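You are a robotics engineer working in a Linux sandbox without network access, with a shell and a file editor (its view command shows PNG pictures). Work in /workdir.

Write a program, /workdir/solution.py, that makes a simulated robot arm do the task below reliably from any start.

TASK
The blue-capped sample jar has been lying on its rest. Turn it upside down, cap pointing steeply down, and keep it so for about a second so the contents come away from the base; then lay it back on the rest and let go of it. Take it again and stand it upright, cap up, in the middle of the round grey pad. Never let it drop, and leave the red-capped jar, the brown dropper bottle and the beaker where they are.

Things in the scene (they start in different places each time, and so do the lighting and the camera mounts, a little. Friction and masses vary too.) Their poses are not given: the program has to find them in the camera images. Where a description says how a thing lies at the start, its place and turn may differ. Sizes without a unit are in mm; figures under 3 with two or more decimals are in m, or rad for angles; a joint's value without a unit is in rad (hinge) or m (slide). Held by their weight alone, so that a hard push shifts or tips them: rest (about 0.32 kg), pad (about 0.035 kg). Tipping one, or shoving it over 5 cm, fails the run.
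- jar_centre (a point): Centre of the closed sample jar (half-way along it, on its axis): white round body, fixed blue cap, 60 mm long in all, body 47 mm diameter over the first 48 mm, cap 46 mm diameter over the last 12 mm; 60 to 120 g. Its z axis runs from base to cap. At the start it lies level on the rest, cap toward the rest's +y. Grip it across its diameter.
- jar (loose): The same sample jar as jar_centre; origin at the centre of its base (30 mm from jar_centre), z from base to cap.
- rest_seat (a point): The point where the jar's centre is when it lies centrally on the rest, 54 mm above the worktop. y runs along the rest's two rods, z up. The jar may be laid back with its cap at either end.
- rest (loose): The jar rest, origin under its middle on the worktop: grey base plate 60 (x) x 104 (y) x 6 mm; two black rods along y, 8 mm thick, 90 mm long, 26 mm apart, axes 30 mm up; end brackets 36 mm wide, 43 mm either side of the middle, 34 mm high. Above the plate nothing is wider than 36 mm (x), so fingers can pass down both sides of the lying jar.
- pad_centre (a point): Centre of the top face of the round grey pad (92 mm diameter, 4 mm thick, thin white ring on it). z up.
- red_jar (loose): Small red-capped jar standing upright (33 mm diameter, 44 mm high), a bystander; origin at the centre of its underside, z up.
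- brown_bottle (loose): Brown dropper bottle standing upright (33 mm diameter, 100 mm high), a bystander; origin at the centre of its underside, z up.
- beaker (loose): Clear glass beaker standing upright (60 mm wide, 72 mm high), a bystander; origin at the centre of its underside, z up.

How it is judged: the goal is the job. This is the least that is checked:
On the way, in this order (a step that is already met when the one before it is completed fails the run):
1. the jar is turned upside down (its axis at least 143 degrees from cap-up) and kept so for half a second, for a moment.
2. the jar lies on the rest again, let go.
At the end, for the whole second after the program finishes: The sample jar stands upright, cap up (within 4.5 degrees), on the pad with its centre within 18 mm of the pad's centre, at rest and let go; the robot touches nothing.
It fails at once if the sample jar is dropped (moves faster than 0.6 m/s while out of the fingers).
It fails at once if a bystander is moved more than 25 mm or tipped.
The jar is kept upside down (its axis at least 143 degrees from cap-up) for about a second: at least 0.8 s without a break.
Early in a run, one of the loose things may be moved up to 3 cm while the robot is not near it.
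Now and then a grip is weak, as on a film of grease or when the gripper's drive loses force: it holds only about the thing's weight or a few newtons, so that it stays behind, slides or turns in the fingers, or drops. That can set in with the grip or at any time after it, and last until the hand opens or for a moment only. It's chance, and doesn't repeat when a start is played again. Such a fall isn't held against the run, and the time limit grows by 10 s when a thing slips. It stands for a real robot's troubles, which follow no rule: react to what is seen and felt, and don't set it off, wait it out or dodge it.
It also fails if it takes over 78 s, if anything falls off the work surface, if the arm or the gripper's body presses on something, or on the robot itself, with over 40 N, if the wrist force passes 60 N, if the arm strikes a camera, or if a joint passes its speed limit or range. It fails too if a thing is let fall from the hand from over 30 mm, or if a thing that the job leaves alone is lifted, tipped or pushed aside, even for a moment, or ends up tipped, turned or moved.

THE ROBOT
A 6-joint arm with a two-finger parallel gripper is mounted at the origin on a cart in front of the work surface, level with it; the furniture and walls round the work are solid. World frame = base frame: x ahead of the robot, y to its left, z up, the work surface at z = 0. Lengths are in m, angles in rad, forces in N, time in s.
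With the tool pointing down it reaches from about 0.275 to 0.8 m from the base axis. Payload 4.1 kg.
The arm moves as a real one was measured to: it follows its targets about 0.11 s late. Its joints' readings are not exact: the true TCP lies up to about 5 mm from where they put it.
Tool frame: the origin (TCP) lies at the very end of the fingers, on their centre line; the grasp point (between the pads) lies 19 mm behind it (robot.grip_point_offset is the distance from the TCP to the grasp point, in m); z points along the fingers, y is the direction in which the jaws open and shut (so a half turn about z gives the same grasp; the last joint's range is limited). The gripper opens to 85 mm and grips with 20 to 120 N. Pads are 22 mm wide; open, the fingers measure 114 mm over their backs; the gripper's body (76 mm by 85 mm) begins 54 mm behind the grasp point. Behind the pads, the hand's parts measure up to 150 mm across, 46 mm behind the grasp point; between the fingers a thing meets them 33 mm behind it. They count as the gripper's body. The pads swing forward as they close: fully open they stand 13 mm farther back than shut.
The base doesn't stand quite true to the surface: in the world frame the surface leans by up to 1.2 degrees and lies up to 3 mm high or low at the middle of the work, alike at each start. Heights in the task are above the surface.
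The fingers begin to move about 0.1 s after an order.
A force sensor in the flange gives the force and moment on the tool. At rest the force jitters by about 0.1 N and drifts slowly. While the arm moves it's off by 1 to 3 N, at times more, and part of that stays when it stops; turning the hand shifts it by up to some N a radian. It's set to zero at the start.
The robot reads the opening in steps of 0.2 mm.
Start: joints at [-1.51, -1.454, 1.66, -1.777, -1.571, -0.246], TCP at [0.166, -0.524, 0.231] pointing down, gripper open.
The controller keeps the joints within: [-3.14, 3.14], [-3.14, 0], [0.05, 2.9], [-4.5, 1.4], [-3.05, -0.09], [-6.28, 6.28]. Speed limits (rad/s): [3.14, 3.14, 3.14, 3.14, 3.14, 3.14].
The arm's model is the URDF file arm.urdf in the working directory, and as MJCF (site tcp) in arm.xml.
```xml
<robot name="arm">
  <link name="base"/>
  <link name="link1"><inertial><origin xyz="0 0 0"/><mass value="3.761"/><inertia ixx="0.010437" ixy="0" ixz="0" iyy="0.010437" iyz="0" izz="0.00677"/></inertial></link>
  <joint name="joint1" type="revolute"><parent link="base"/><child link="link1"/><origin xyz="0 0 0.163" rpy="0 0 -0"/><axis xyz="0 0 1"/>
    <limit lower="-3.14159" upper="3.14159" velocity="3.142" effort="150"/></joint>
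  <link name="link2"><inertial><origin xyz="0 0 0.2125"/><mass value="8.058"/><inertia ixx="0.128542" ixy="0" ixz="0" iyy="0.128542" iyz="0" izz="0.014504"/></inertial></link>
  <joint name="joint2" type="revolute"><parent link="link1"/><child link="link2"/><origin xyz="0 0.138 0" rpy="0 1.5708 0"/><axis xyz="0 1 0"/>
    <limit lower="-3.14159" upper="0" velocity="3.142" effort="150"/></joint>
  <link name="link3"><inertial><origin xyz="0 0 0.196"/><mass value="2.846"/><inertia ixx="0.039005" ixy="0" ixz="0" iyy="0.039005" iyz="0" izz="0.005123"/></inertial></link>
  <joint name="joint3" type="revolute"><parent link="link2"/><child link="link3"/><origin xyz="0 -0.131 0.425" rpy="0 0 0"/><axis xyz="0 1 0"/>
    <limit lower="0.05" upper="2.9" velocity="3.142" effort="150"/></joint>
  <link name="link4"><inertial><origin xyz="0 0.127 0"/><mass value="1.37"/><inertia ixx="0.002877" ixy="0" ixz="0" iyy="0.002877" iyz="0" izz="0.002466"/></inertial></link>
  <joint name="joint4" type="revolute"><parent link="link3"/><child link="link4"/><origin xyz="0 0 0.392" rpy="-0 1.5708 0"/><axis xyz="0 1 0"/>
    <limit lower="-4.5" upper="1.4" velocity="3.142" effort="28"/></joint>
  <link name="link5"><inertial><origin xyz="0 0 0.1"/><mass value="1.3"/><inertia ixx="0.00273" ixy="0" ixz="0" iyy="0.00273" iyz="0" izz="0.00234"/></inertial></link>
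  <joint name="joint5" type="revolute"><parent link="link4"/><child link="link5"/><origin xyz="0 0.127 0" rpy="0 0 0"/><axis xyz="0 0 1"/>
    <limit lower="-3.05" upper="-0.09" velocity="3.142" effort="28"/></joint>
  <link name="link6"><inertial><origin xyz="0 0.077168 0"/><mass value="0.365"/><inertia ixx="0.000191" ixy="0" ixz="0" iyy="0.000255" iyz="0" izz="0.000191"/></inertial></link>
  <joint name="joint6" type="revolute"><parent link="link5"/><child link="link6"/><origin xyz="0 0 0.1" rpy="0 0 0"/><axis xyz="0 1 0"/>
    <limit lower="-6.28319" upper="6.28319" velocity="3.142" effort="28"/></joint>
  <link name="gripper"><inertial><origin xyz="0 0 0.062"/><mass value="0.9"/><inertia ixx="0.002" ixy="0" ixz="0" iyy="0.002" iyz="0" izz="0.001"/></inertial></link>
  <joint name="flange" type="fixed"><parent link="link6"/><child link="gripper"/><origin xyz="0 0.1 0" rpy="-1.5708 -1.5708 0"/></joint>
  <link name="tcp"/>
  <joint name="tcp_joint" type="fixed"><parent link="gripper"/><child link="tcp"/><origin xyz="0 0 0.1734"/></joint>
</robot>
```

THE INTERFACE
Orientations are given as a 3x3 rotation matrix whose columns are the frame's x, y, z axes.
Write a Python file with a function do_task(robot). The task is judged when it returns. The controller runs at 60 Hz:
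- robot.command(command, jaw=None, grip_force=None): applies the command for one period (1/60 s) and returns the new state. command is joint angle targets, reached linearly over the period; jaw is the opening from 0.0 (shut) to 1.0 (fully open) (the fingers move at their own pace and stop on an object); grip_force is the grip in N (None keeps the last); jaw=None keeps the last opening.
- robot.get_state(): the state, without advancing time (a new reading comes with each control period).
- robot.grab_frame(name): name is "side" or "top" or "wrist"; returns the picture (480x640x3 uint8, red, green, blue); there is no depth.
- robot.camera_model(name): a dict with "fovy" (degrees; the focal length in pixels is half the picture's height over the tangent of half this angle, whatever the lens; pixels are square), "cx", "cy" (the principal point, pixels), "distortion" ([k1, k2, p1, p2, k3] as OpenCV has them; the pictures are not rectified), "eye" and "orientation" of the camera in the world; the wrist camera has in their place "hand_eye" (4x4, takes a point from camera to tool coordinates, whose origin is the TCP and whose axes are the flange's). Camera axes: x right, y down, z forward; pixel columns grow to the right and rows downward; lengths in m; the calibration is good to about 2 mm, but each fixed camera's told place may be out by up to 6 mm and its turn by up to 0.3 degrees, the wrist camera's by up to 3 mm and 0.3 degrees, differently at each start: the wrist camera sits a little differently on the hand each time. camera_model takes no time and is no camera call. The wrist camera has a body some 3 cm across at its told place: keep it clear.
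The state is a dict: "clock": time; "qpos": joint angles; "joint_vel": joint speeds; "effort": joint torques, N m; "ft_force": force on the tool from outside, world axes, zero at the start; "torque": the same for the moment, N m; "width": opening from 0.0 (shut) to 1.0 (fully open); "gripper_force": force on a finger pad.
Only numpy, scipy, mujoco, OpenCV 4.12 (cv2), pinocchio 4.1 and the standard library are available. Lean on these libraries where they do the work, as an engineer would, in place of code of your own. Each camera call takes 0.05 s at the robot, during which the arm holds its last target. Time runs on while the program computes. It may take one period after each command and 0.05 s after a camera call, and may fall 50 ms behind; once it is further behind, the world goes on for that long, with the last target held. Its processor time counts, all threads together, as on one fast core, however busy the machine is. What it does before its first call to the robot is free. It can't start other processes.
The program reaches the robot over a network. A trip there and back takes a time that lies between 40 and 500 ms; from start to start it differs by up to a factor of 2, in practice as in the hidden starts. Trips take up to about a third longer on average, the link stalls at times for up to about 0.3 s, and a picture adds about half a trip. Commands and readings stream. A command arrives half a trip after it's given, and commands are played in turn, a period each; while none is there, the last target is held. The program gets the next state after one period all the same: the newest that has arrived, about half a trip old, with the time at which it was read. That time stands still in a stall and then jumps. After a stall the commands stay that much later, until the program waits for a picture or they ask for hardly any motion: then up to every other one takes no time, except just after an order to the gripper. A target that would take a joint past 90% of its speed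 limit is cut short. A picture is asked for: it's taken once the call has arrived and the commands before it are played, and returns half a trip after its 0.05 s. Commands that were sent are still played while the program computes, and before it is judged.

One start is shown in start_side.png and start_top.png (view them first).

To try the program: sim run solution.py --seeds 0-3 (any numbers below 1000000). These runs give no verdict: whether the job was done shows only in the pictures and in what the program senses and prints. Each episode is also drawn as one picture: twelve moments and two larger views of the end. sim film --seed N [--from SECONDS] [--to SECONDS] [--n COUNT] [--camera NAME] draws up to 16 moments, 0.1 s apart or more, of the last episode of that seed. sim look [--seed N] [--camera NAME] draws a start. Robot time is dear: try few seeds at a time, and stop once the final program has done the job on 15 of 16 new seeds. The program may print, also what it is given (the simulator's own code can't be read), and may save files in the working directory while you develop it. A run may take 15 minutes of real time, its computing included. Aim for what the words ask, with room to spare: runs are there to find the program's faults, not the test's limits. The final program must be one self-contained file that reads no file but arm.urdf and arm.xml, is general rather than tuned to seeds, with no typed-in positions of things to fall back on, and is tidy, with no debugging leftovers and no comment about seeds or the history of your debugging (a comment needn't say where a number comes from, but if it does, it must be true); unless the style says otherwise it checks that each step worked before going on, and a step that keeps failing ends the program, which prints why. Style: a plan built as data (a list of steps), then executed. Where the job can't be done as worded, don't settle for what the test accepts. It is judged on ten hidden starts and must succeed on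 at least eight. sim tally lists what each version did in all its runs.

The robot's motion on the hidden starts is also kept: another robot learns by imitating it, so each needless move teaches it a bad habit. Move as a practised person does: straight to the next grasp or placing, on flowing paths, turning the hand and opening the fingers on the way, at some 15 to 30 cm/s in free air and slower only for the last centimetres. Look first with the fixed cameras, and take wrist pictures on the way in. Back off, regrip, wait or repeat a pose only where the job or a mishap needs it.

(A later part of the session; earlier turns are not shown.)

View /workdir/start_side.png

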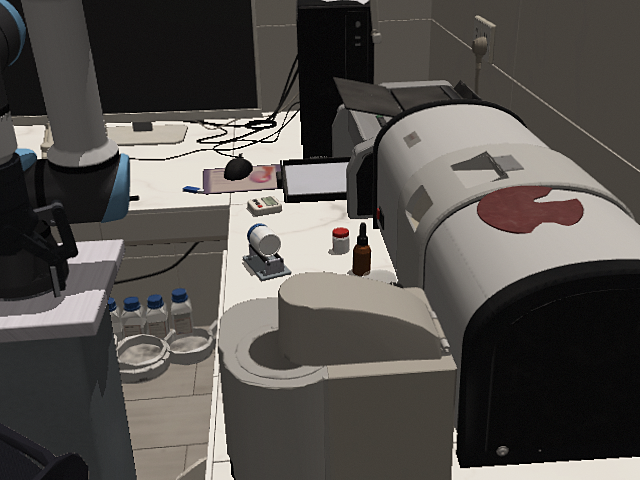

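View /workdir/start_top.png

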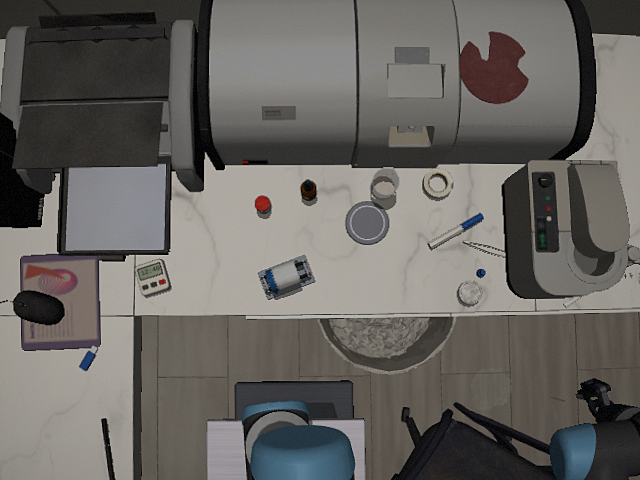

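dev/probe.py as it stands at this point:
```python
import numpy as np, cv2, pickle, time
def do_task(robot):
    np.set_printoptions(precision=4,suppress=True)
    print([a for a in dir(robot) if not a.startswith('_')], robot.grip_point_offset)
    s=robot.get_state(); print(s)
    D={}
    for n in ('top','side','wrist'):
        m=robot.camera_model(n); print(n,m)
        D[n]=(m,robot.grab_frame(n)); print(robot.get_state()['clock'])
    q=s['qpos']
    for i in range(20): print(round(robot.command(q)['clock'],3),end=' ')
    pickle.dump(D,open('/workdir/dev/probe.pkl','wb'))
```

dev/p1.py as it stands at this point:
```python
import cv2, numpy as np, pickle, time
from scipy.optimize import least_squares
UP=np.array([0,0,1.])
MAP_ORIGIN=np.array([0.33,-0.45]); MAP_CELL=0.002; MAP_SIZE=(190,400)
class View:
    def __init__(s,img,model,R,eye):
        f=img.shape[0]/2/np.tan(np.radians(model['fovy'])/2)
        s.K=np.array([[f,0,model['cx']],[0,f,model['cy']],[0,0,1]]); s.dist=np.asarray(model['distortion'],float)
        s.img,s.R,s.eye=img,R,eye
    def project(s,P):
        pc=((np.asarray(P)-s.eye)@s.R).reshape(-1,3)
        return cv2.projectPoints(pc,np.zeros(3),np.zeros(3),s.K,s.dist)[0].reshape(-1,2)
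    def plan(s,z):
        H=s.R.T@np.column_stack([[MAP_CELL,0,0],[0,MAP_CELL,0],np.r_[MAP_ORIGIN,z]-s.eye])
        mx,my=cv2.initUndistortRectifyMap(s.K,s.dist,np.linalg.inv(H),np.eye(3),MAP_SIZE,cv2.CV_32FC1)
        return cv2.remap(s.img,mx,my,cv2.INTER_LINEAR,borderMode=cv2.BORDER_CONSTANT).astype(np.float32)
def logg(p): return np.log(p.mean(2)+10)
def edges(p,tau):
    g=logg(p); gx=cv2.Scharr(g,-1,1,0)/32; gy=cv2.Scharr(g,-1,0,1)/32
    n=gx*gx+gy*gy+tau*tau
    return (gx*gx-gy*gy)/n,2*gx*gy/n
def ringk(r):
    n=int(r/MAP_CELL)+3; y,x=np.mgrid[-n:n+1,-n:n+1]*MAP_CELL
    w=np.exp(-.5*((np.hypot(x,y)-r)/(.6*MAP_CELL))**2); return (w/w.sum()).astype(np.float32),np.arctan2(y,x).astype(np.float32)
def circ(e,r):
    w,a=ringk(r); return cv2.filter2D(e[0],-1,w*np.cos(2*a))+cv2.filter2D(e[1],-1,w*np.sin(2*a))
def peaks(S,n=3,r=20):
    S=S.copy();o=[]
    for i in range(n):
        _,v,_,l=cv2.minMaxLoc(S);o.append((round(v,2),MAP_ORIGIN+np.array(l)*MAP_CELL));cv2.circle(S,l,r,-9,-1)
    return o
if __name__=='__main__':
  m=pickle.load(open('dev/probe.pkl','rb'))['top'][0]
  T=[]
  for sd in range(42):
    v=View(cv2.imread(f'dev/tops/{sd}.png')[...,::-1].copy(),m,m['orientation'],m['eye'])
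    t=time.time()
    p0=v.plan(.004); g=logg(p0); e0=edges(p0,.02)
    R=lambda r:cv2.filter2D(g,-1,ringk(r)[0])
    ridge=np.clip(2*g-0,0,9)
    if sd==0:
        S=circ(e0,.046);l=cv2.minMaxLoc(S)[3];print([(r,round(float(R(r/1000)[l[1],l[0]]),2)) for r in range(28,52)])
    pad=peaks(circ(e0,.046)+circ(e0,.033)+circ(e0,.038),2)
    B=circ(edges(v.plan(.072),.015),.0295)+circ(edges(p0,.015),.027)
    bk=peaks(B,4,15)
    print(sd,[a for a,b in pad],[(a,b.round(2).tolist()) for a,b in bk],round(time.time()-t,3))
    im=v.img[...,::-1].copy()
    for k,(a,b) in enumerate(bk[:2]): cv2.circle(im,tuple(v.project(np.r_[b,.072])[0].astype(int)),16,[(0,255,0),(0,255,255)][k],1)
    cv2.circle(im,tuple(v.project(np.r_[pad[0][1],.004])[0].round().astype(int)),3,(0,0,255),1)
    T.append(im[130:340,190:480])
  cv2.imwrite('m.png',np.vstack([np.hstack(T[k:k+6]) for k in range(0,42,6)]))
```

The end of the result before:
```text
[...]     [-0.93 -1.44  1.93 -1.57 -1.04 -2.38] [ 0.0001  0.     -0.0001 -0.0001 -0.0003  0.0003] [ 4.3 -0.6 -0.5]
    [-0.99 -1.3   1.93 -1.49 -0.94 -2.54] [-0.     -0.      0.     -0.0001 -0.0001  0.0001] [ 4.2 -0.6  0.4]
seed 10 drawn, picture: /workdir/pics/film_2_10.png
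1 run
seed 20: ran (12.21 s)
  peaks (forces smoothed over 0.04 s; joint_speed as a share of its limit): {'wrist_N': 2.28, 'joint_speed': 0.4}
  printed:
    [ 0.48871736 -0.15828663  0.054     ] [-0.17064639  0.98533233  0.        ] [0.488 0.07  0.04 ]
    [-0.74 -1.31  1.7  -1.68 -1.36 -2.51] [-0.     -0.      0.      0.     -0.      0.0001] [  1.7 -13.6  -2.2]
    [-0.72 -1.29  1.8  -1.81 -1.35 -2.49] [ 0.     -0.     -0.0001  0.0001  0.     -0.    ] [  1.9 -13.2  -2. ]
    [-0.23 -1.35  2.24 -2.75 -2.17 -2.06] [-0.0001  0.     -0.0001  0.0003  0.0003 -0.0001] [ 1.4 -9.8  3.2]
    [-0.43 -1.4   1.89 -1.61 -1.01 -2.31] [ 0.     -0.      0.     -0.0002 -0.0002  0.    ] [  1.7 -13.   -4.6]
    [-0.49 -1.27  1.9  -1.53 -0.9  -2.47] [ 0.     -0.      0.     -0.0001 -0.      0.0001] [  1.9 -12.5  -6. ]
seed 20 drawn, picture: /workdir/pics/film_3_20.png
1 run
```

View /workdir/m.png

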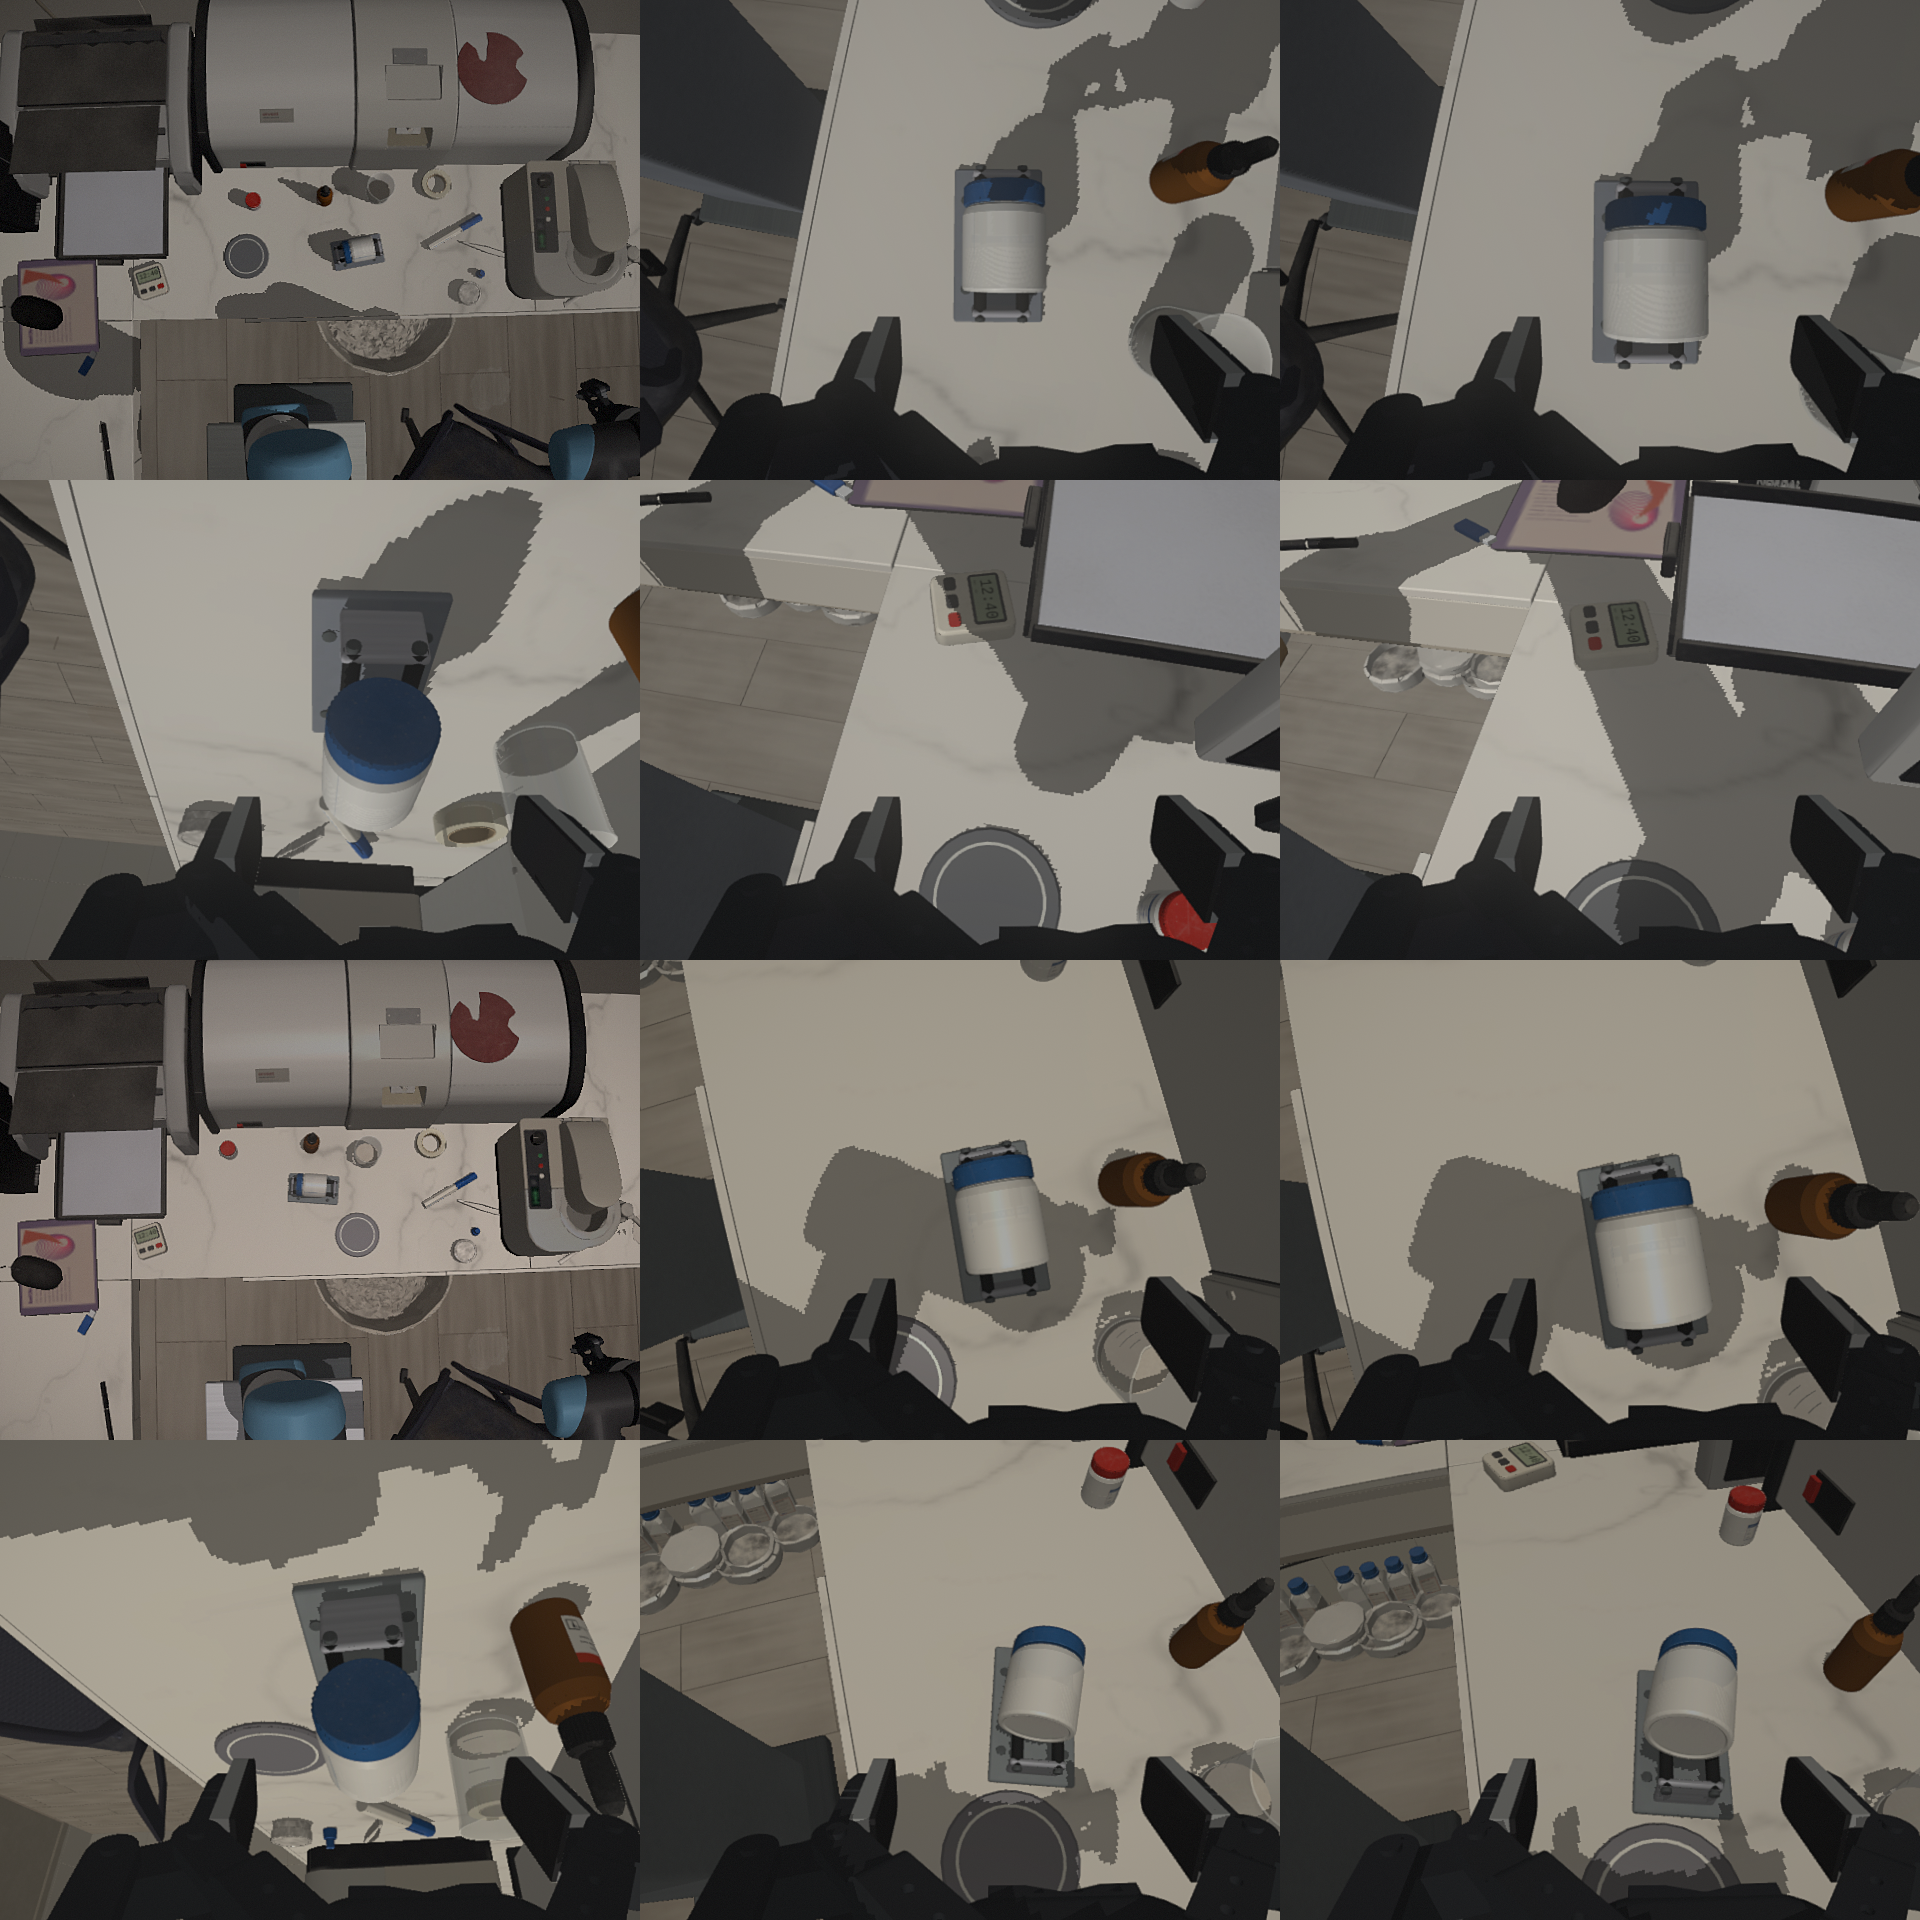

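```bash
cd /workdir; cat > dev/a_head.py <<'E'
"""Invert the sample jar, lay it back on its rest, take it again and stand it on the pad.

The job is a list of steps (make_plan) that do_task executes. Every step checks its own
result. After a mishap the jar is found again and a new list is made for what is left to do.

A hand pose is a 4x4 matrix with the tool's axes and its origin at the grasp point.
"""
from collections import Counter, deque
from dataclasses import dataclass
from itertools import product
from typing import NamedTuple

import cv2
import mujoco
import numpy as np
from scipy.ndimage import map_coordinates
from scipy.optimize import least_squares
from scipy.spatial.distance import cdist
from scipy.spatial.transform import Rotation

cv2.setNumThreads(1)

EX, EY, UP = np.eye(3)

# Sizes of the things.
JAR_RADIUS, JAR_HALF = 0.0235, 0.030
CAP_RADIUS, CAP_START = 0.023, 0.018
SEAT_HEIGHT = 0.054
PLATE = np.array([0.030, 0.052, 0.006])         # half width, half length, height
CRADLE = np.array([0.018, 0.047, 0.034])
PAD_RADIUS, PAD_RING, PAD_HEIGHT = 0.046, 0.035, 0.004
RED_JAR, BOTTLE, BEAKER = (0.0165, 0.044), (0.0165, 0.100), (0.030, 0.072)   # radius, height

# The open part of the bench, as a grid for top-down maps.
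MAP_ORIGIN, MAP_CELL, MAP_SIZE = np.array([0.34, -0.45]), 0.002, (170, 400)


class Mishap(Exception):
    """A step did not work, but the job may still be saved."""


class Jar(NamedTuple):
    centre: np.ndarray
    axis: np.ndarray        # from base to cap

    def moved(self, pose):
        return Jar(pose[:3, :3] @ self.centre + pose[:3, 3], pose[:3, :3] @ self.axis)


def unit(v):
    return v / np.linalg.norm(v)


def cross(a, b):
    return np.array([a[1] * b[2] - a[2] * b[1], a[2] * b[0] - a[0] * b[2], a[0] * b[1] - a[1] * b[0]])


def across(v, axis):
    """The part of v that is square to a unit axis."""
    return v - axis * (v @ axis)


def degrees_between(a, b):
    return np.degrees(np.arccos(np.clip(a @ b, -1, 1)))


def heading(angle):
    return np.array([np.cos(angle), np.sin(angle), 0.0])


def make_pose(rotation, position):
    pose = np.eye(4)
    pose[:3, :3], pose[:3, 3] = rotation, position
    return pose


def shifted(pose, offset):
    return make_pose(pose[:3, :3], pose[:3, 3] + offset)


E
cat > dev/b_see.py <<'E'
# ---------------------------------------------------------------------------- seeing

class View:
    """A picture together with the camera that took it."""

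    def __init__(self, image, model, pose):
        focal = image.shape[0] / 2 / np.tan(np.radians(model["fovy"]) / 2)
        self.matrix = np.array([[focal, 0, model["cx"]], [0, focal, model["cy"]], [0, 0, 1]])
        self.distortion = np.asarray(model["distortion"], float)
        self.image, self.focal = image, focal
        self.rotation, self.eye = pose[:3, :3], pose[:3, 3]

    def project(self, points):
        local = ((points - self.eye) @ self.rotation).reshape(-1, 3)
        local[:, 2] = np.maximum(local[:, 2], 0.01)
        local[:, :2] = np.clip(local[:, :2], -local[:, 2:], local[:, 2:])
        return cv2.projectPoints(local, np.zeros(3), np.zeros(3), self.matrix, self.distortion)[0][:, 0]

    def ray(self, pixel):
        flat = cv2.undistortPoints(np.array([[pixel]], float), self.matrix, self.distortion)
        return unit(self.rotation @ np.append(flat, 1.0))

    def point_at(self, pixel, height):
        ray = self.ray(pixel)
        return self.eye + ray * (height - self.eye[2]) / min(ray[2], -1e-3)

    def bench_map(self, height):
        """The picture as seen from straight above, true to scale at the given height."""
        corner = np.append(MAP_ORIGIN, height) - self.eye
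        to_camera = self.rotation.T @ np.column_stack([EX * MAP_CELL, EY * MAP_CELL, corner])
        maps = cv2.initUndistortRectifyMap(self.matrix, self.distortion, np.linalg.inv(to_camera),
                                           np.eye(3), MAP_SIZE, cv2.CV_32FC1)
        sharp = self.focal * MAP_CELL / (self.eye[2] - height)
        return cv2.remap(cv2.GaussianBlur(self.image, (0, 0), 0.3 * sharp), *maps, cv2.INTER_LINEAR)

    @cached_property
    def blue(self):
        red, green, blue = cv2.split(cv2.GaussianBlur(self.image.astype(np.float32), (0, 0), 0.6))
        mask = (blue - red > 0.14 * (red + green + blue + 30)).astype(np.uint8)
        outlines = cv2.findContours(mask, cv2.RETR_EXTERNAL, cv2.CHAIN_APPROX_SIMPLE)[0]
        return cv2.drawContours(mask, outlines, -1, 1, cv2.FILLED)

    @cached_property
    def blue_blobs(self):
        """(centre pixel, mask) of each blue patch, the largest first."""
        _, labels, stats, centres = cv2.connectedComponentsWithStats(self.blue)
        areas = stats[:, cv2.CC_STAT_AREA]
        return [(centres[i], (labels == i).astype(np.uint8))
                for i in 1 + np.argsort(-areas[1:])[:12] if areas[i] >= 25]

    @cached_property
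    def black(self):
        """Where the black fingers, or something as dark, may hide the cap."""
        dark = (self.image.max(axis=2) < 42) & (self.blue == 0)
        return cv2.morphologyEx(dark.astype(np.uint8), cv2.MORPH_OPEN, np.ones((5, 5), np.uint8))

    @cached_property
    def edges(self):
        return edge_field(cv2.GaussianBlur(self.image, (0, 0), 1.2), 0.005)


def sample(image, pixels):
    """Interpolated values of an image at (..., 2) column and row positions."""
    return map_coordinates(image, [pixels[..., 1], pixels[..., 0]], order=1, mode="nearest", output=float)


def edge_field(image, noise):
    """Cosine and sine of twice the edge normal's angle, faded out where there is no edge."""
    light = np.log(cv2.cvtColor(image, cv2.COLOR_RGB2GRAY).astype(np.float32) + 10)
    gx, gy = cv2.Scharr(light, -1, 1, 0, scale=1 / 32), cv2.Scharr(light, -1, 0, 1, scale=1 / 32)
    power = gx * gx + gy * gy + noise ** 2
    return (gx * gx - gy * gy) / power, 2 * gx * gy / power


def edge_support(field, pixels, normal_angles):
    """How well the edges at some pixels face the given ways: 1 at best, about 0 by chance."""
    return (sample(field[0], pixels) * np.cos(2 * normal_angles)
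            + sample(field[1], pixels) * np.sin(2 * normal_angles)).mean(axis=-1)


def circle_support(field, radius):
    """The edge support of a circle about every cell of a bench map."""
    reach = int(radius / MAP_CELL) + 3
    y, x = np.mgrid[-reach:reach + 1, -reach:reach + 1].astype(np.float32)
    weight = np.exp(-1.4 * (np.hypot(x, y) - radius / MAP_CELL) ** 2)
    weight, angle = weight / weight.sum(), 2 * np.arctan2(y, x)
    return (cv2.filter2D(field[0], -1, weight * np.cos(angle))
            + cv2.filter2D(field[1], -1, weight * np.sin(angle)))


def on_bench(point):
    return bool(np.all((point[:2] > MAP_ORIGIN) & (point[:2] < MAP_ORIGIN + np.multiply(MAP_SIZE, MAP_CELL))))


def within(point, radius):
    """Bench map mask of the cells near a point."""
    cell = np.rint((point[:2] - MAP_ORIGIN) / MAP_CELL).astype(int)
    return cv2.circle(np.zeros(MAP_SIZE[::-1], np.uint8), cell.tolist(), int(radius / MAP_CELL), 1, -1)


def peak(score, allowed=None):
    """The best value in a bench map, and its x, y."""
    _, value, _, cell = cv2.minMaxLoc(score, allowed)
    return value, MAP_ORIGIN + np.multiply(cell, MAP_CELL)


def find_pad(view, height, allowed=None):
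    """The centre of the pad's top face, by its rim and both sides of its ring; None if unseen."""
    field = edge_field(view.bench_map(height), 0.02)
    radii = (PAD_RADIUS, PAD_RING - 0.002, PAD_RING + 0.0025)
    value, place = peak(sum(circle_support(field, r) for r in radii) / 3, allowed)
    return np.append(place, height) if value > 0.42 else None


def refine_pad(view, centre):
    """Fit the pad's centre, height included, to its rim in a close picture."""
    light = np.log(cv2.cvtColor(view.image, cv2.COLOR_RGB2GRAY).astype(np.float32) + 10)
    spokes = np.array([heading(a) for a in np.linspace(0, 2 * np.pi, 60, endpoint=False)])
    radii = PAD_RING + np.linspace(-0.005, 0.005, 41)
    pixels = view.project(centre + spokes[:, None] * radii[:, None]).reshape(len(spokes), -1, 2)
    profiles = cv2.GaussianBlur(sample(light, pixels), (7, 1), 0)
    ridge = profiles[:, 7:-7] - np.maximum(profiles[:, :-14], profiles[:, 14:])
    good = ridge.max(axis=1) > 0.06
    if good.sum() < 24:
        return centre
    rays = np.array([view.ray(p) for p in pixels[good, 7 + ridge[good].argmax(axis=1)]])

    def misfit(guess):
        hits = view.eye + rays * ((guess[2] - view.eye[2]) / rays[:, 2:])
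        return np.append(np.linalg.norm(hits - guess, axis=1) - PAD_RING, 0.03 * (guess[2] - centre[2]))

    return least_squares(misfit, centre, loss="soft_l1", f_scale=0.0004, x_scale=0.001).x


def find_rest(view, near, yaws, reach):
    """(support, seat) of the rest whose plate fits best within reach of a guessed seat."""
    field = edge_field(view.bench_map(near[2] - SEAT_HEIGHT + PLATE[2]), 0.03)
    long, short = np.linspace(-0.048, 0.048, 10), np.linspace(-0.027, 0.027, 8)
    rim = np.array([t + 1j * s * PLATE[0] for s in (-1, 1) for t in long]
                   + [s * PLATE[1] + 1j * t for s in (-1, 1) for t in short])
    normals = np.repeat([np.pi / 2, 0], [2 * len(long), 2 * len(short)])

    def best(middle, offsets, angles):
        x, y, yaw = (g.reshape(-1, 1) for g in np.meshgrid(middle[0] + offsets, middle[1] + offsets, angles))
        points = x + 1j * y + rim * np.exp(1j * yaw)
        cells = (np.stack([points.real, points.imag], axis=-1) - MAP_ORIGIN) / MAP_CELL
        support = edge_support(field, cells, normals + yaw)
        i = support.argmax()
        return support[i], np.array([x[i, 0], y[i, 0], near[2]]), yaw[i, 0]

    _, centre, yaw = best(near, np.arange(-reach, reach + 1e-6, 0.003), yaws)
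    support, centre, yaw = best(centre, np.linspace(-0.003, 0.003, 7), yaw + np.linspace(-0.06, 0.06, 7))
    return support, Jar(centre, heading(yaw))


def find_bystanders(view, allowed):
    """Rows of x, y, radius, height; the two likeliest round rims both count as the beaker."""
    def patch(height, size, is_colour):
        red, green, blue = cv2.split(view.bench_map(height).astype(np.float32))
        share = cv2.GaussianBlur(is_colour(red, green, blue).astype(np.float32), (0, 0), 5)
        value, place = peak(share, allowed)
        return [[*place, *size]] if value > 0.2 else []

    found = patch(RED_JAR[1], RED_JAR, lambda r, g, b: (r > 2.2 * g + 8) & (g < 1.5 * b + 6))
    found += patch(0.045, BOTTLE, lambda r, g, b: (r > 1.7 * b + 8) & (g > 1.25 * b + 2) & (r < 2.8 * g))
    rims = (circle_support(edge_field(view.bench_map(BEAKER[1]), 0.015), BEAKER[0] - 0.0005)
            + circle_support(edge_field(view.bench_map(0.004), 0.015), BEAKER[0] - 0.003)) / 2
    for _ in range(2):
        value, place = peak(rims, allowed)
        if value > 0.38:
            found.append([*place, *BEAKER])
        allowed = allowed & (1 - within(place, 0.05))
    return np.reshape(found, (-1, 4))


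def facing(jar, eye):
    """Unit vectors square to the jar's axis, toward and across the eye, and half the arc in sight."""
    offset = across(eye - jar.centre, jar.axis) + 1e-9
    toward = unit(offset)
    return toward, cross(jar.axis, toward), np.arccos(min(CAP_RADIUS / np.linalg.norm(offset), 1.0))


def cap_outline(jar, eye):
    """Points in order round the part of the cap that an eye can see."""
    toward, sideways, arc = facing(jar, eye)
    face_in_sight = (eye - jar.centre) @ jar.axis > JAR_HALF
    angles = np.concatenate([np.linspace(-arc, arc, 24), np.full(4, arc),
                             np.linspace(arc, 2 * np.pi - arc if face_in_sight else -arc, 36), np.full(4, -arc)])
    side = np.linspace(CAP_START, JAR_HALF, 6)[1:-1]
    along = np.concatenate([np.full(24, CAP_START), side, np.full(36, JAR_HALF), side[::-1]])
    return (jar.centre + np.outer(along, jar.axis)
            + CAP_RADIUS * (np.outer(np.cos(angles), toward) + np.outer(np.sin(angles), sideways)))


def cap_overlap(view, jar, blob):
    """Intersection over union of a blue patch and the cap as it would look."""
    drawn = np.zeros_like(blob)
    cv2.fillPoly(drawn, [np.rint(view.project(cap_outline(jar, view.eye))).astype(np.int32)], 1)
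    return cv2.countNonZero(drawn & blob) / cv2.countNonZero((drawn & (1 - view.black)) | blob)


def body_support(view, jar):
    """Edge support for the two sides of the jar's white body."""
    toward, sideways, arc = facing(jar, view.eye)
    line = jar.centre + np.outer(np.linspace(-0.026, 0.012, 12), jar.axis)
    total = 0.0
    for sign in (-1, 1):
        pixels = view.project(line + JAR_RADIUS * (np.cos(arc) * toward + sign * np.sin(arc) * sideways))
        run = pixels[-1] - pixels[0]
        total += edge_support(view.edges, pixels, np.arctan2(run[1], run[0]) + np.pi / 2) / 2
    return total


def fit_jar(view, guess, blob, trust=1.0):
    """Fit the jar's pose to the outline of its cap. The guess is trusted to 1 cm / trust."""
    outside = (cv2.distanceTransform(1 - blob, cv2.DIST_L2, 5) - cv2.distanceTransform(blob, cv2.DIST_L2, 5))
    outside -= 0.5 * np.sign(outside)
    hidden = cv2.dilate(view.black, np.ones((7, 7), np.uint8))
    hidden[[0, -1]] = hidden[:, [0, -1]] = 1
    tilts = np.array(facing(guess, view.eye)[:2])
    cap = guess.centre + 0.024 * guess.axis

    def jar_at(x):
        axis = unit(guess.axis + 0.15 * x[3:] @ tilts)
        return Jar(cap + 0.01 * x[:3] - 0.024 * axis, axis)

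    x = np.zeros(5)
    for scale in (4.0, 0.8):
        seen = sample(hidden, view.project(cap_outline(jar_at(x), view.eye))) < 0.5

        def misfit(x):
            return np.append(sample(outside, view.project(cap_outline(jar_at(x), view.eye)))[seen], trust * x)

        x = least_squares(misfit, x + 1e-3, loss="soft_l1", f_scale=scale, ftol=1e-3, max_nfev=15).x
    return jar_at(x)


def aimed(view, jar, pixel):
    """The jar slid square to the line of sight until its cap lies at a pixel."""
    cap = cap_outline(jar, view.eye).mean(axis=0)
    return Jar(jar.centre + view.eye + view.ray(pixel) * np.linalg.norm(cap - view.eye) - cap, jar.axis)


def track_jar(view, guess, reach):
    """The jar's pose if it is seen within reach of a guess and turned much the same, else None."""
    for pixel, blob in view.blue_blobs[:4]:
        start = aimed(view, guess, pixel)
        if np.linalg.norm(start.centre - guess.centre) < reach and cap_overlap(view, start, blob) > 0.4:
            jar = fit_jar(view, start, blob, 0.5)
            if cap_overlap(view, jar, blob) > 0.85 and degrees_between(jar.axis, guess.axis) < 25:
                return jar
    return None


def best_jar(view, starts, trust):
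    """Of some (jar, blob) starts, the fitted pose that explains the picture best, else None."""
    starts = sorted(starts, key=lambda start: -cap_overlap(view, *start))[:8]
    fits = [(fit_jar(view, jar, blob, trust), blob) for jar, blob in starts]
    scores = [(cap_overlap(view, jar, blob), body_support(view, jar), jar) for jar, blob in fits]
    scores = [score for score in scores if score[0] > 0.7]
    return max(scores, key=lambda score: score[0] + 0.25 * score[1])[2] if scores else None


def search_jar(view, floor, clutter):
    """Look for the jar lying or standing anywhere on the bench, or lying on the rest."""
    ways = [(JAR_HALF, UP), (JAR_HALF, -UP)]
    ways += product((JAR_RADIUS, SEAT_HEIGHT), map(heading, np.radians(np.arange(0, 360, 20))))
    starts = []
    for pixel, blob in view.blue_blobs:
        low = view.point_at(pixel, floor + 0.008)
        if not on_bench(view.point_at(pixel, floor + 0.03)) or any(
                np.linalg.norm(low[:2] - place[:2]) < 0.018 for place in clutter):
            continue
        for height, axis in ways:
            jar = Jar(view.point_at(pixel, floor + height), axis)
            cap = cap_outline(jar, view.eye).mean(axis=0)
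            starts.append((Jar(jar.centre + view.point_at(pixel, cap[2]) - cap, axis), blob))
    return best_jar(view, starts, 2.0)


def find_loaded_rest(view):
    """The rest's seat, the jar on it, and the places of all other blue things on the bench."""
    patches = [(view.point_at(pixel, SEAT_HEIGHT + 0.012), pixel, blob) for pixel, blob in view.blue_blobs]
    patches = [patch for patch in patches if on_bench(patch[0])]
    fits = []
    for cap, pixel, blob in patches[:3]:
        spread = np.cov(cv2.findNonZero(blob)[:, 0].T)
        band = view.point_at(pixel + np.linalg.eigh(spread)[1][:, 1], cap[2]) - cap
        for sign in (-1, 1):
            yaw = np.arctan2(band[1], band[0]) + sign * np.pi / 2
            near = np.append(cap[:2], SEAT_HEIGHT) - 0.024 * heading(yaw)
            fits.append((*find_rest(view, near, yaw + np.linspace(-0.3, 0.3, 7), 0.012), cap))
    support, seat, cap = max(fits, key=lambda fit: fit[0], default=(0, None, None))
    if support < 0.45:
        raise Mishap("the top camera shows no jar on its rest")
    jar = Jar(np.append(cap[:2], SEAT_HEIGHT) - 0.024 * seat.axis, seat.axis)
    return seat, jar, [view.point_at(pixel, 0.008) for other, pixel, _ in patches if other is not cap]


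E
sed -i 's/^from itertools/from functools import cached_property\nfrom itertools/' dev/a_head.py
cat > dev/t1.py <<'E'
import pickle,time,glob
exec(open('dev/a_head.py').read()+open('dev/b_see.py').read())
np.set_printoptions(precision=4,suppress=True,linewidth=200)
m=pickle.load(open('dev/probe.pkl','rb'))['top'][0];T=[]
for sd in range(42):
    v=View(cv2.imread(f'dev/tops/{sd}.png')[...,::-1].copy(),m,make_pose(m['orientation'],m['eye']))
    t=time.process_time();seat,jar,cl=find_loaded_rest(v);t1=time.process_time();pad=find_pad(v,.004)
    B=find_bystanders(v,1-(within(pad,.05)|within(seat.centre,.055)));t2=time.process_time()
    s=find_rest(v,seat.centre,[np.arctan2(seat.axis[1],seat.axis[0])],0)[0]
    print(sd,round(s,2),seat.centre[:2],round(np.degrees(np.arctan2(seat.axis[1],seat.axis[0]))),(jar.centre-seat.centre)[:2]*1000,len(cl),len(B),round(t1-t,2),round(t2-t1,2))
    im=v.img[...,::-1].copy() if 0 else v.image[...,::-1].copy()
    for b in B: cv2.circle(im,tuple(v.project(np.r_[b[:2],b[3]*.8])[0].round().astype(int)),int(b[2]*530),{.044:(255,255,0),.1:(0,255,255),.072:(0,255,0)}[b[3]],1)
    w=cross(seat.axis,UP);cv2.polylines(im,[v.project(np.array([seat.centre-UP*.048+a*.052*seat.axis+b*.03*w for a,b in[(1,1),(1,-1),(-1,-1),(-1,1)]])).round().astype(np.int32)],True,(0,0,255))
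    T.append(im[130:340,180:470])
cv2.imwrite('m.png',np.vstack([np.hstack(T[k:k+6]) for k in range(0,42,6)]))
M=mujoco.MjModel.from_xml_path('arm.xml');d=mujoco.MjData(M);T=[]
for f in sorted(glob.glob('dev/look_*.pkl')):
    L=pickle.load(open(f,'rb'));m=L[0][1];v=View(L[0][2],m,make_pose(m['orientation'],m['eye']));seat,jar,cl=find_loaded_rest(v);pad=find_pad(v,.004);print('top',jar,seat.centre,pad,search_jar(v,0,cl))
    print(find_bystanders(v,1-(within(pad,.05)|within(seat.centre,.055))))
    for _,m,im,s in L[1:]:
        d.qpos[:]=s['qpos'];mujoco.mj_kinematics(M,d);v=View(im,m,make_pose(d.site_xmat[0].reshape(3,3),d.site_xpos[0])@m['hand_eye'])
        t=time.process_time();j=track_jar(v,jar,.05);t=time.process_time()-t
        im=im[...,::-1].copy()
        if j:
            print(j,round(cap_overlap(v,j,v.blue_blobs[0][1]),3),round(body_support(v,j),2),round(t,3))
            yaw=np.arctan2(j.axis[1],j.axis[0]);print('   rest',find_rest(v,j.centre,[yaw],.012))
            for p in v.project(cap_outline(j,v.eye)): cv2.circle(im,tuple(p.round().astype(int)),1,(0,255,255),-1)
        t=time.process_time();print('   search',search_jar(v,0,cl),round(time.process_time()-t,2))
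        p=find_pad(v,.004,within(pad,.05));print('   pad',p,p is not None and refine_pad(v,p)); print('   by',find_bystanders(v,1-(within(pad,.05)|within(seat.centre,.055))).round(3).tolist())
        T.append(im[120:400,240:500])
cv2.imwrite('m2.png',np.vstack([np.hstack(T[:5]),np.hstack(T[5:])]))
E
python dev/t1.py
```

View /workdir/m.png

View /workdir/m2.png

```text
0 0.86 [ 0.4543 -0.0716] 79 [-1.  5.] 2 4 0.12 0.08
1 0.76 [ 0.6046 -0.1402] 119 [-5.154   0.4537] 2 4 0.1 0.07
2 0.8 [0.5154 0.1117] 84 [-2.9561  2.0858] 2 4 0.09 0.07
3 0.87 [ 0.5181 -0.1916] 103 [-3. -1.] 2 4 0.11 0.08
4 0.72 [0.4168 0.0554] 84 [-0.4777  6.047 ] 2 4 0.11 0.07
5 0.87 [ 0.4416 -0.2277] 91 [-2.  1.] 2 4 0.11 0.07
6 0.85 [0.4553 0.0214] 92 [-2.9581 -5.059 ] 2 3 0.08 0.06
7 0.88 [ 0.487  -0.1002] 88 [-3. -4.] 2 4 0.12 0.07
8 0.78 [0.5118 0.1655] 112 [-0.8826 -3.3775] 2 4 0.09 0.06
9 0.86 [ 0.4926 -0.063 ] 110 [-1.546   0.1558] 2 4 0.08 0.06
10 0.86 [ 0.5561 -0.0338] 86 [0.0414 2.0504] 2 4 0.11 0.07
11 0.8 [ 0.5347 -0.0292] 79 [-1.4724  0.0852] 2 4 0.11 0.07
12 0.82 [ 0.427  -0.2354] 84 [-2.4778 -6.9539] 2 4 0.09 0.06
13 0.93 [ 0.486  -0.0707] 91 [-2.4799 -2.0095] 2 3 0.11 0.07
14 0.79 [ 0.5779 -0.0869] 114 [-3.  3.] 2 4 0.08 0.06
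15 0.75 [ 0.5657 -0.001 ] 81 [1. 5.] 2 3 0.08 0.06
16 0.8 [ 0.585  -0.0983] 92 [-4. -4.] 2 4 0.12 0.09
17 0.73 [0.4749 0.1385] 95 [ 0.9574 -1.9305] 2 3 0.11 0.07
18 0.87 [ 0.5254 -0.1811] 82 [-4. -1.] 2 4 0.12 0.09
19 0.91 [ 0.5052 -0.1173] 82 [-1.4759  5.0625] 2 4 0.12 0.06
20 0.84 [ 0.5093 -0.1238] 101 [-4.  0.] 1 4 0.06 0.06
21 0.87 [0.5373 0.0611] 81 [ 0.9445 -4.1714] 2 3 0.09 0.08
22 0.87 [ 0.4785 -0.0923] 104 [-3.  0.] 2 4 0.1 0.07
23 0.73 [0.5701 0.1542] 81 [-3.4282 -2.8178] 2 4 0.08 0.06
24 0.75 [ 0.5222 -0.2022] 100 [0. 2.] 2 4 0.08 0.06
25 0.8 [ 0.4466 -0.0463] 92 [4. 2.] 2 3 0.1 0.07
26 0.81 [0.5659 0.0825] 108 [-2.456   0.8502] 2 4 0.09 0.09
27 0.86 [ 0.4534 -0.2043] 90 [-2. -2.] 2 4 0.11 0.08
28 0.73 [0.4239 0.1713] 82 [-0.4756  0.0646] 2 4 0.08 0.06
29 0.93 [ 0.4932 -0.0676] 89 [-2.4799  4.0074] 2 4 0.1 0.08
30 0.87 [ 0.4737 -0.0152] 101 [-2. -4.] 2 3 0.11 0.08
31 0.83 [ 0.5427 -0.0921] 97 [-3. -1.] 2 4 0.12 0.09
32 0.84 [ 0.4571 -0.0804] 92 [-1.4796 -3.0194] 2 4 0.09 0.06
33 0.83 [ 0.5432 -0.1008] 89 [-3.4799 -1.9924] 2 4 0.09 0.07
34 0.86 [0.4868 0.0599] 107 [-2.5394  6.1352] 1 3 0.09 0.07
35 0.84 [ 0.5341 -0.1921] 117 [-2.5712  1.2156] 2 3 0.1 0.06
36 0.8 [0.5395 0.1187] 94 [-0.9563 -2.0834] 2 3 0.1 0.07
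37 0.87 [ 0.4201 -0.1413] 106 [-3.  3.] 2 4 0.12 0.09
38 0.77 [0.4143 0.0881] 104 [ 0. -3.] 2 3 0.09 0.07
39 0.91 [ 0.4734 -0.1146] 91 [-3.  4.] 2 4 0.11 0.08
40 0.88 [ 0.4287 -0.1522] 80 [-2. -3.] 2 3 0.1 0.07
Traceback (most recent call last):
  File "/workdir/dev/t1.py", line 7, in <module>
    t=time.process_time();seat,jar,cl=find_loaded_rest(v);t1=time.process_time();pad=find_pad(v,.004)
                                      ~~~~~~~~~~~~~~~~^^^
  File "<string>", line 376, in find_loaded_rest
Mishap: the top camera shows no jar on its rest
```

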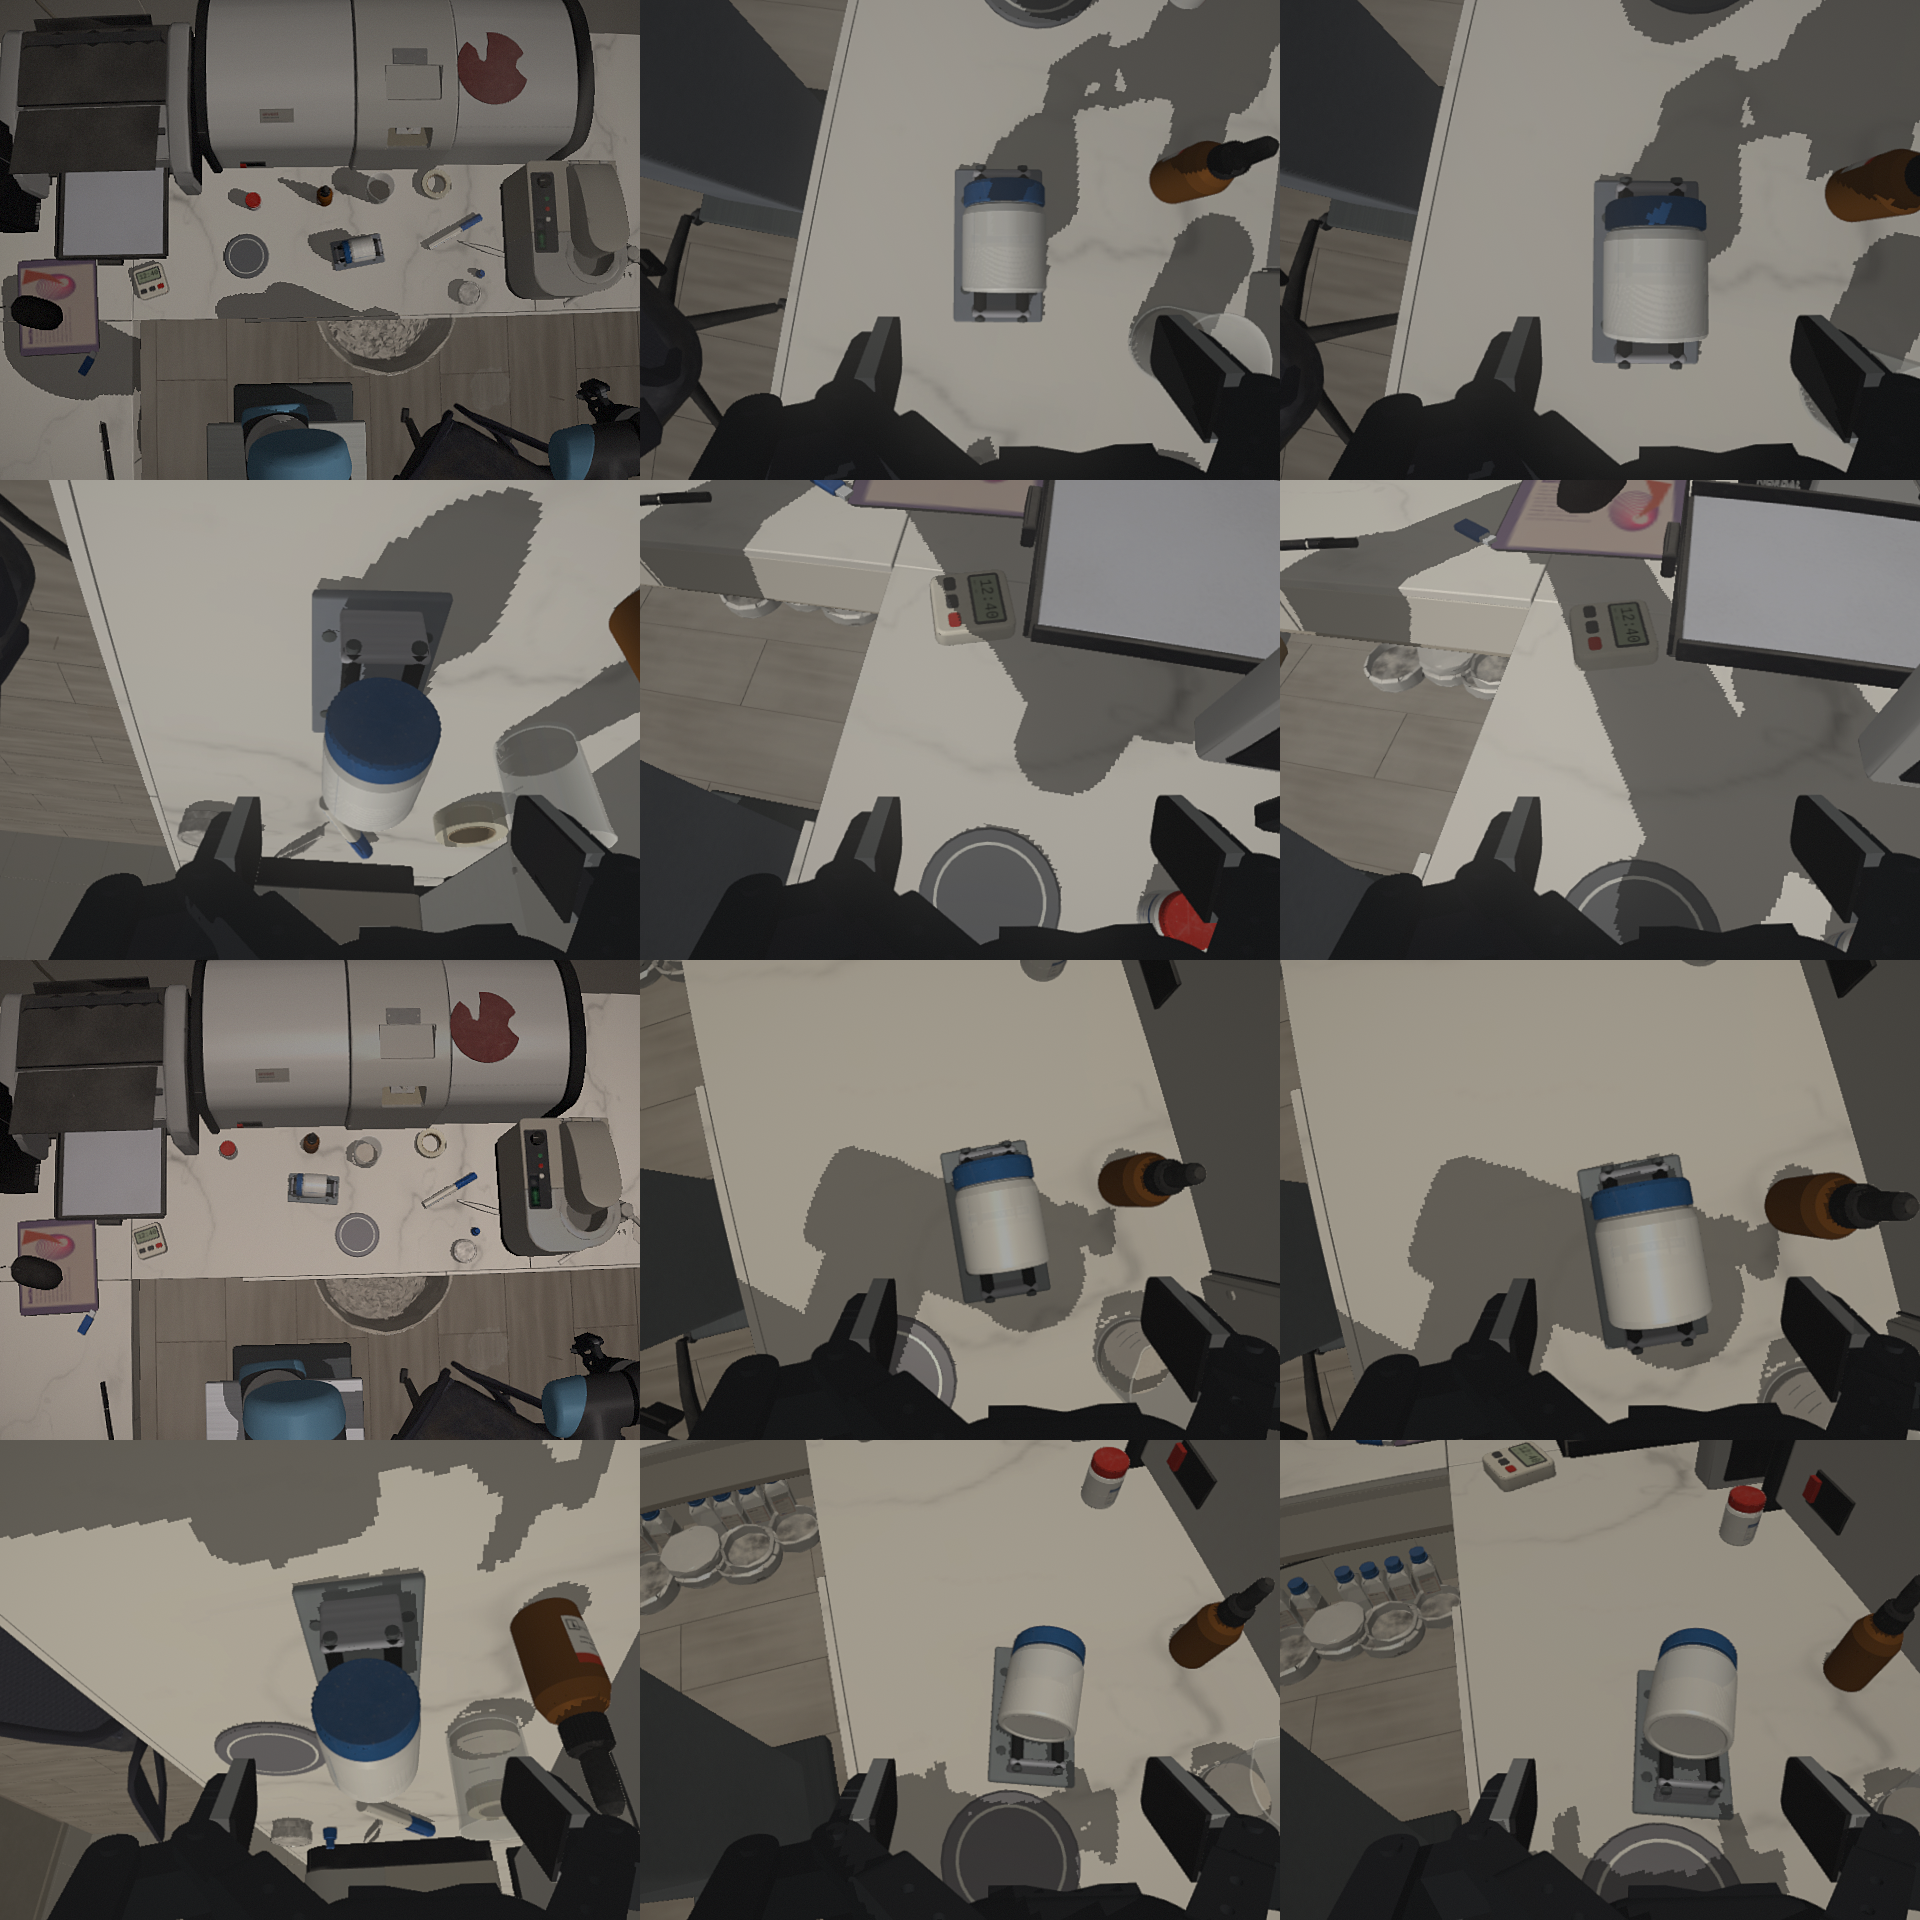

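```text
The path /workdir/m2.png does not exist. Please provide a valid path.
```

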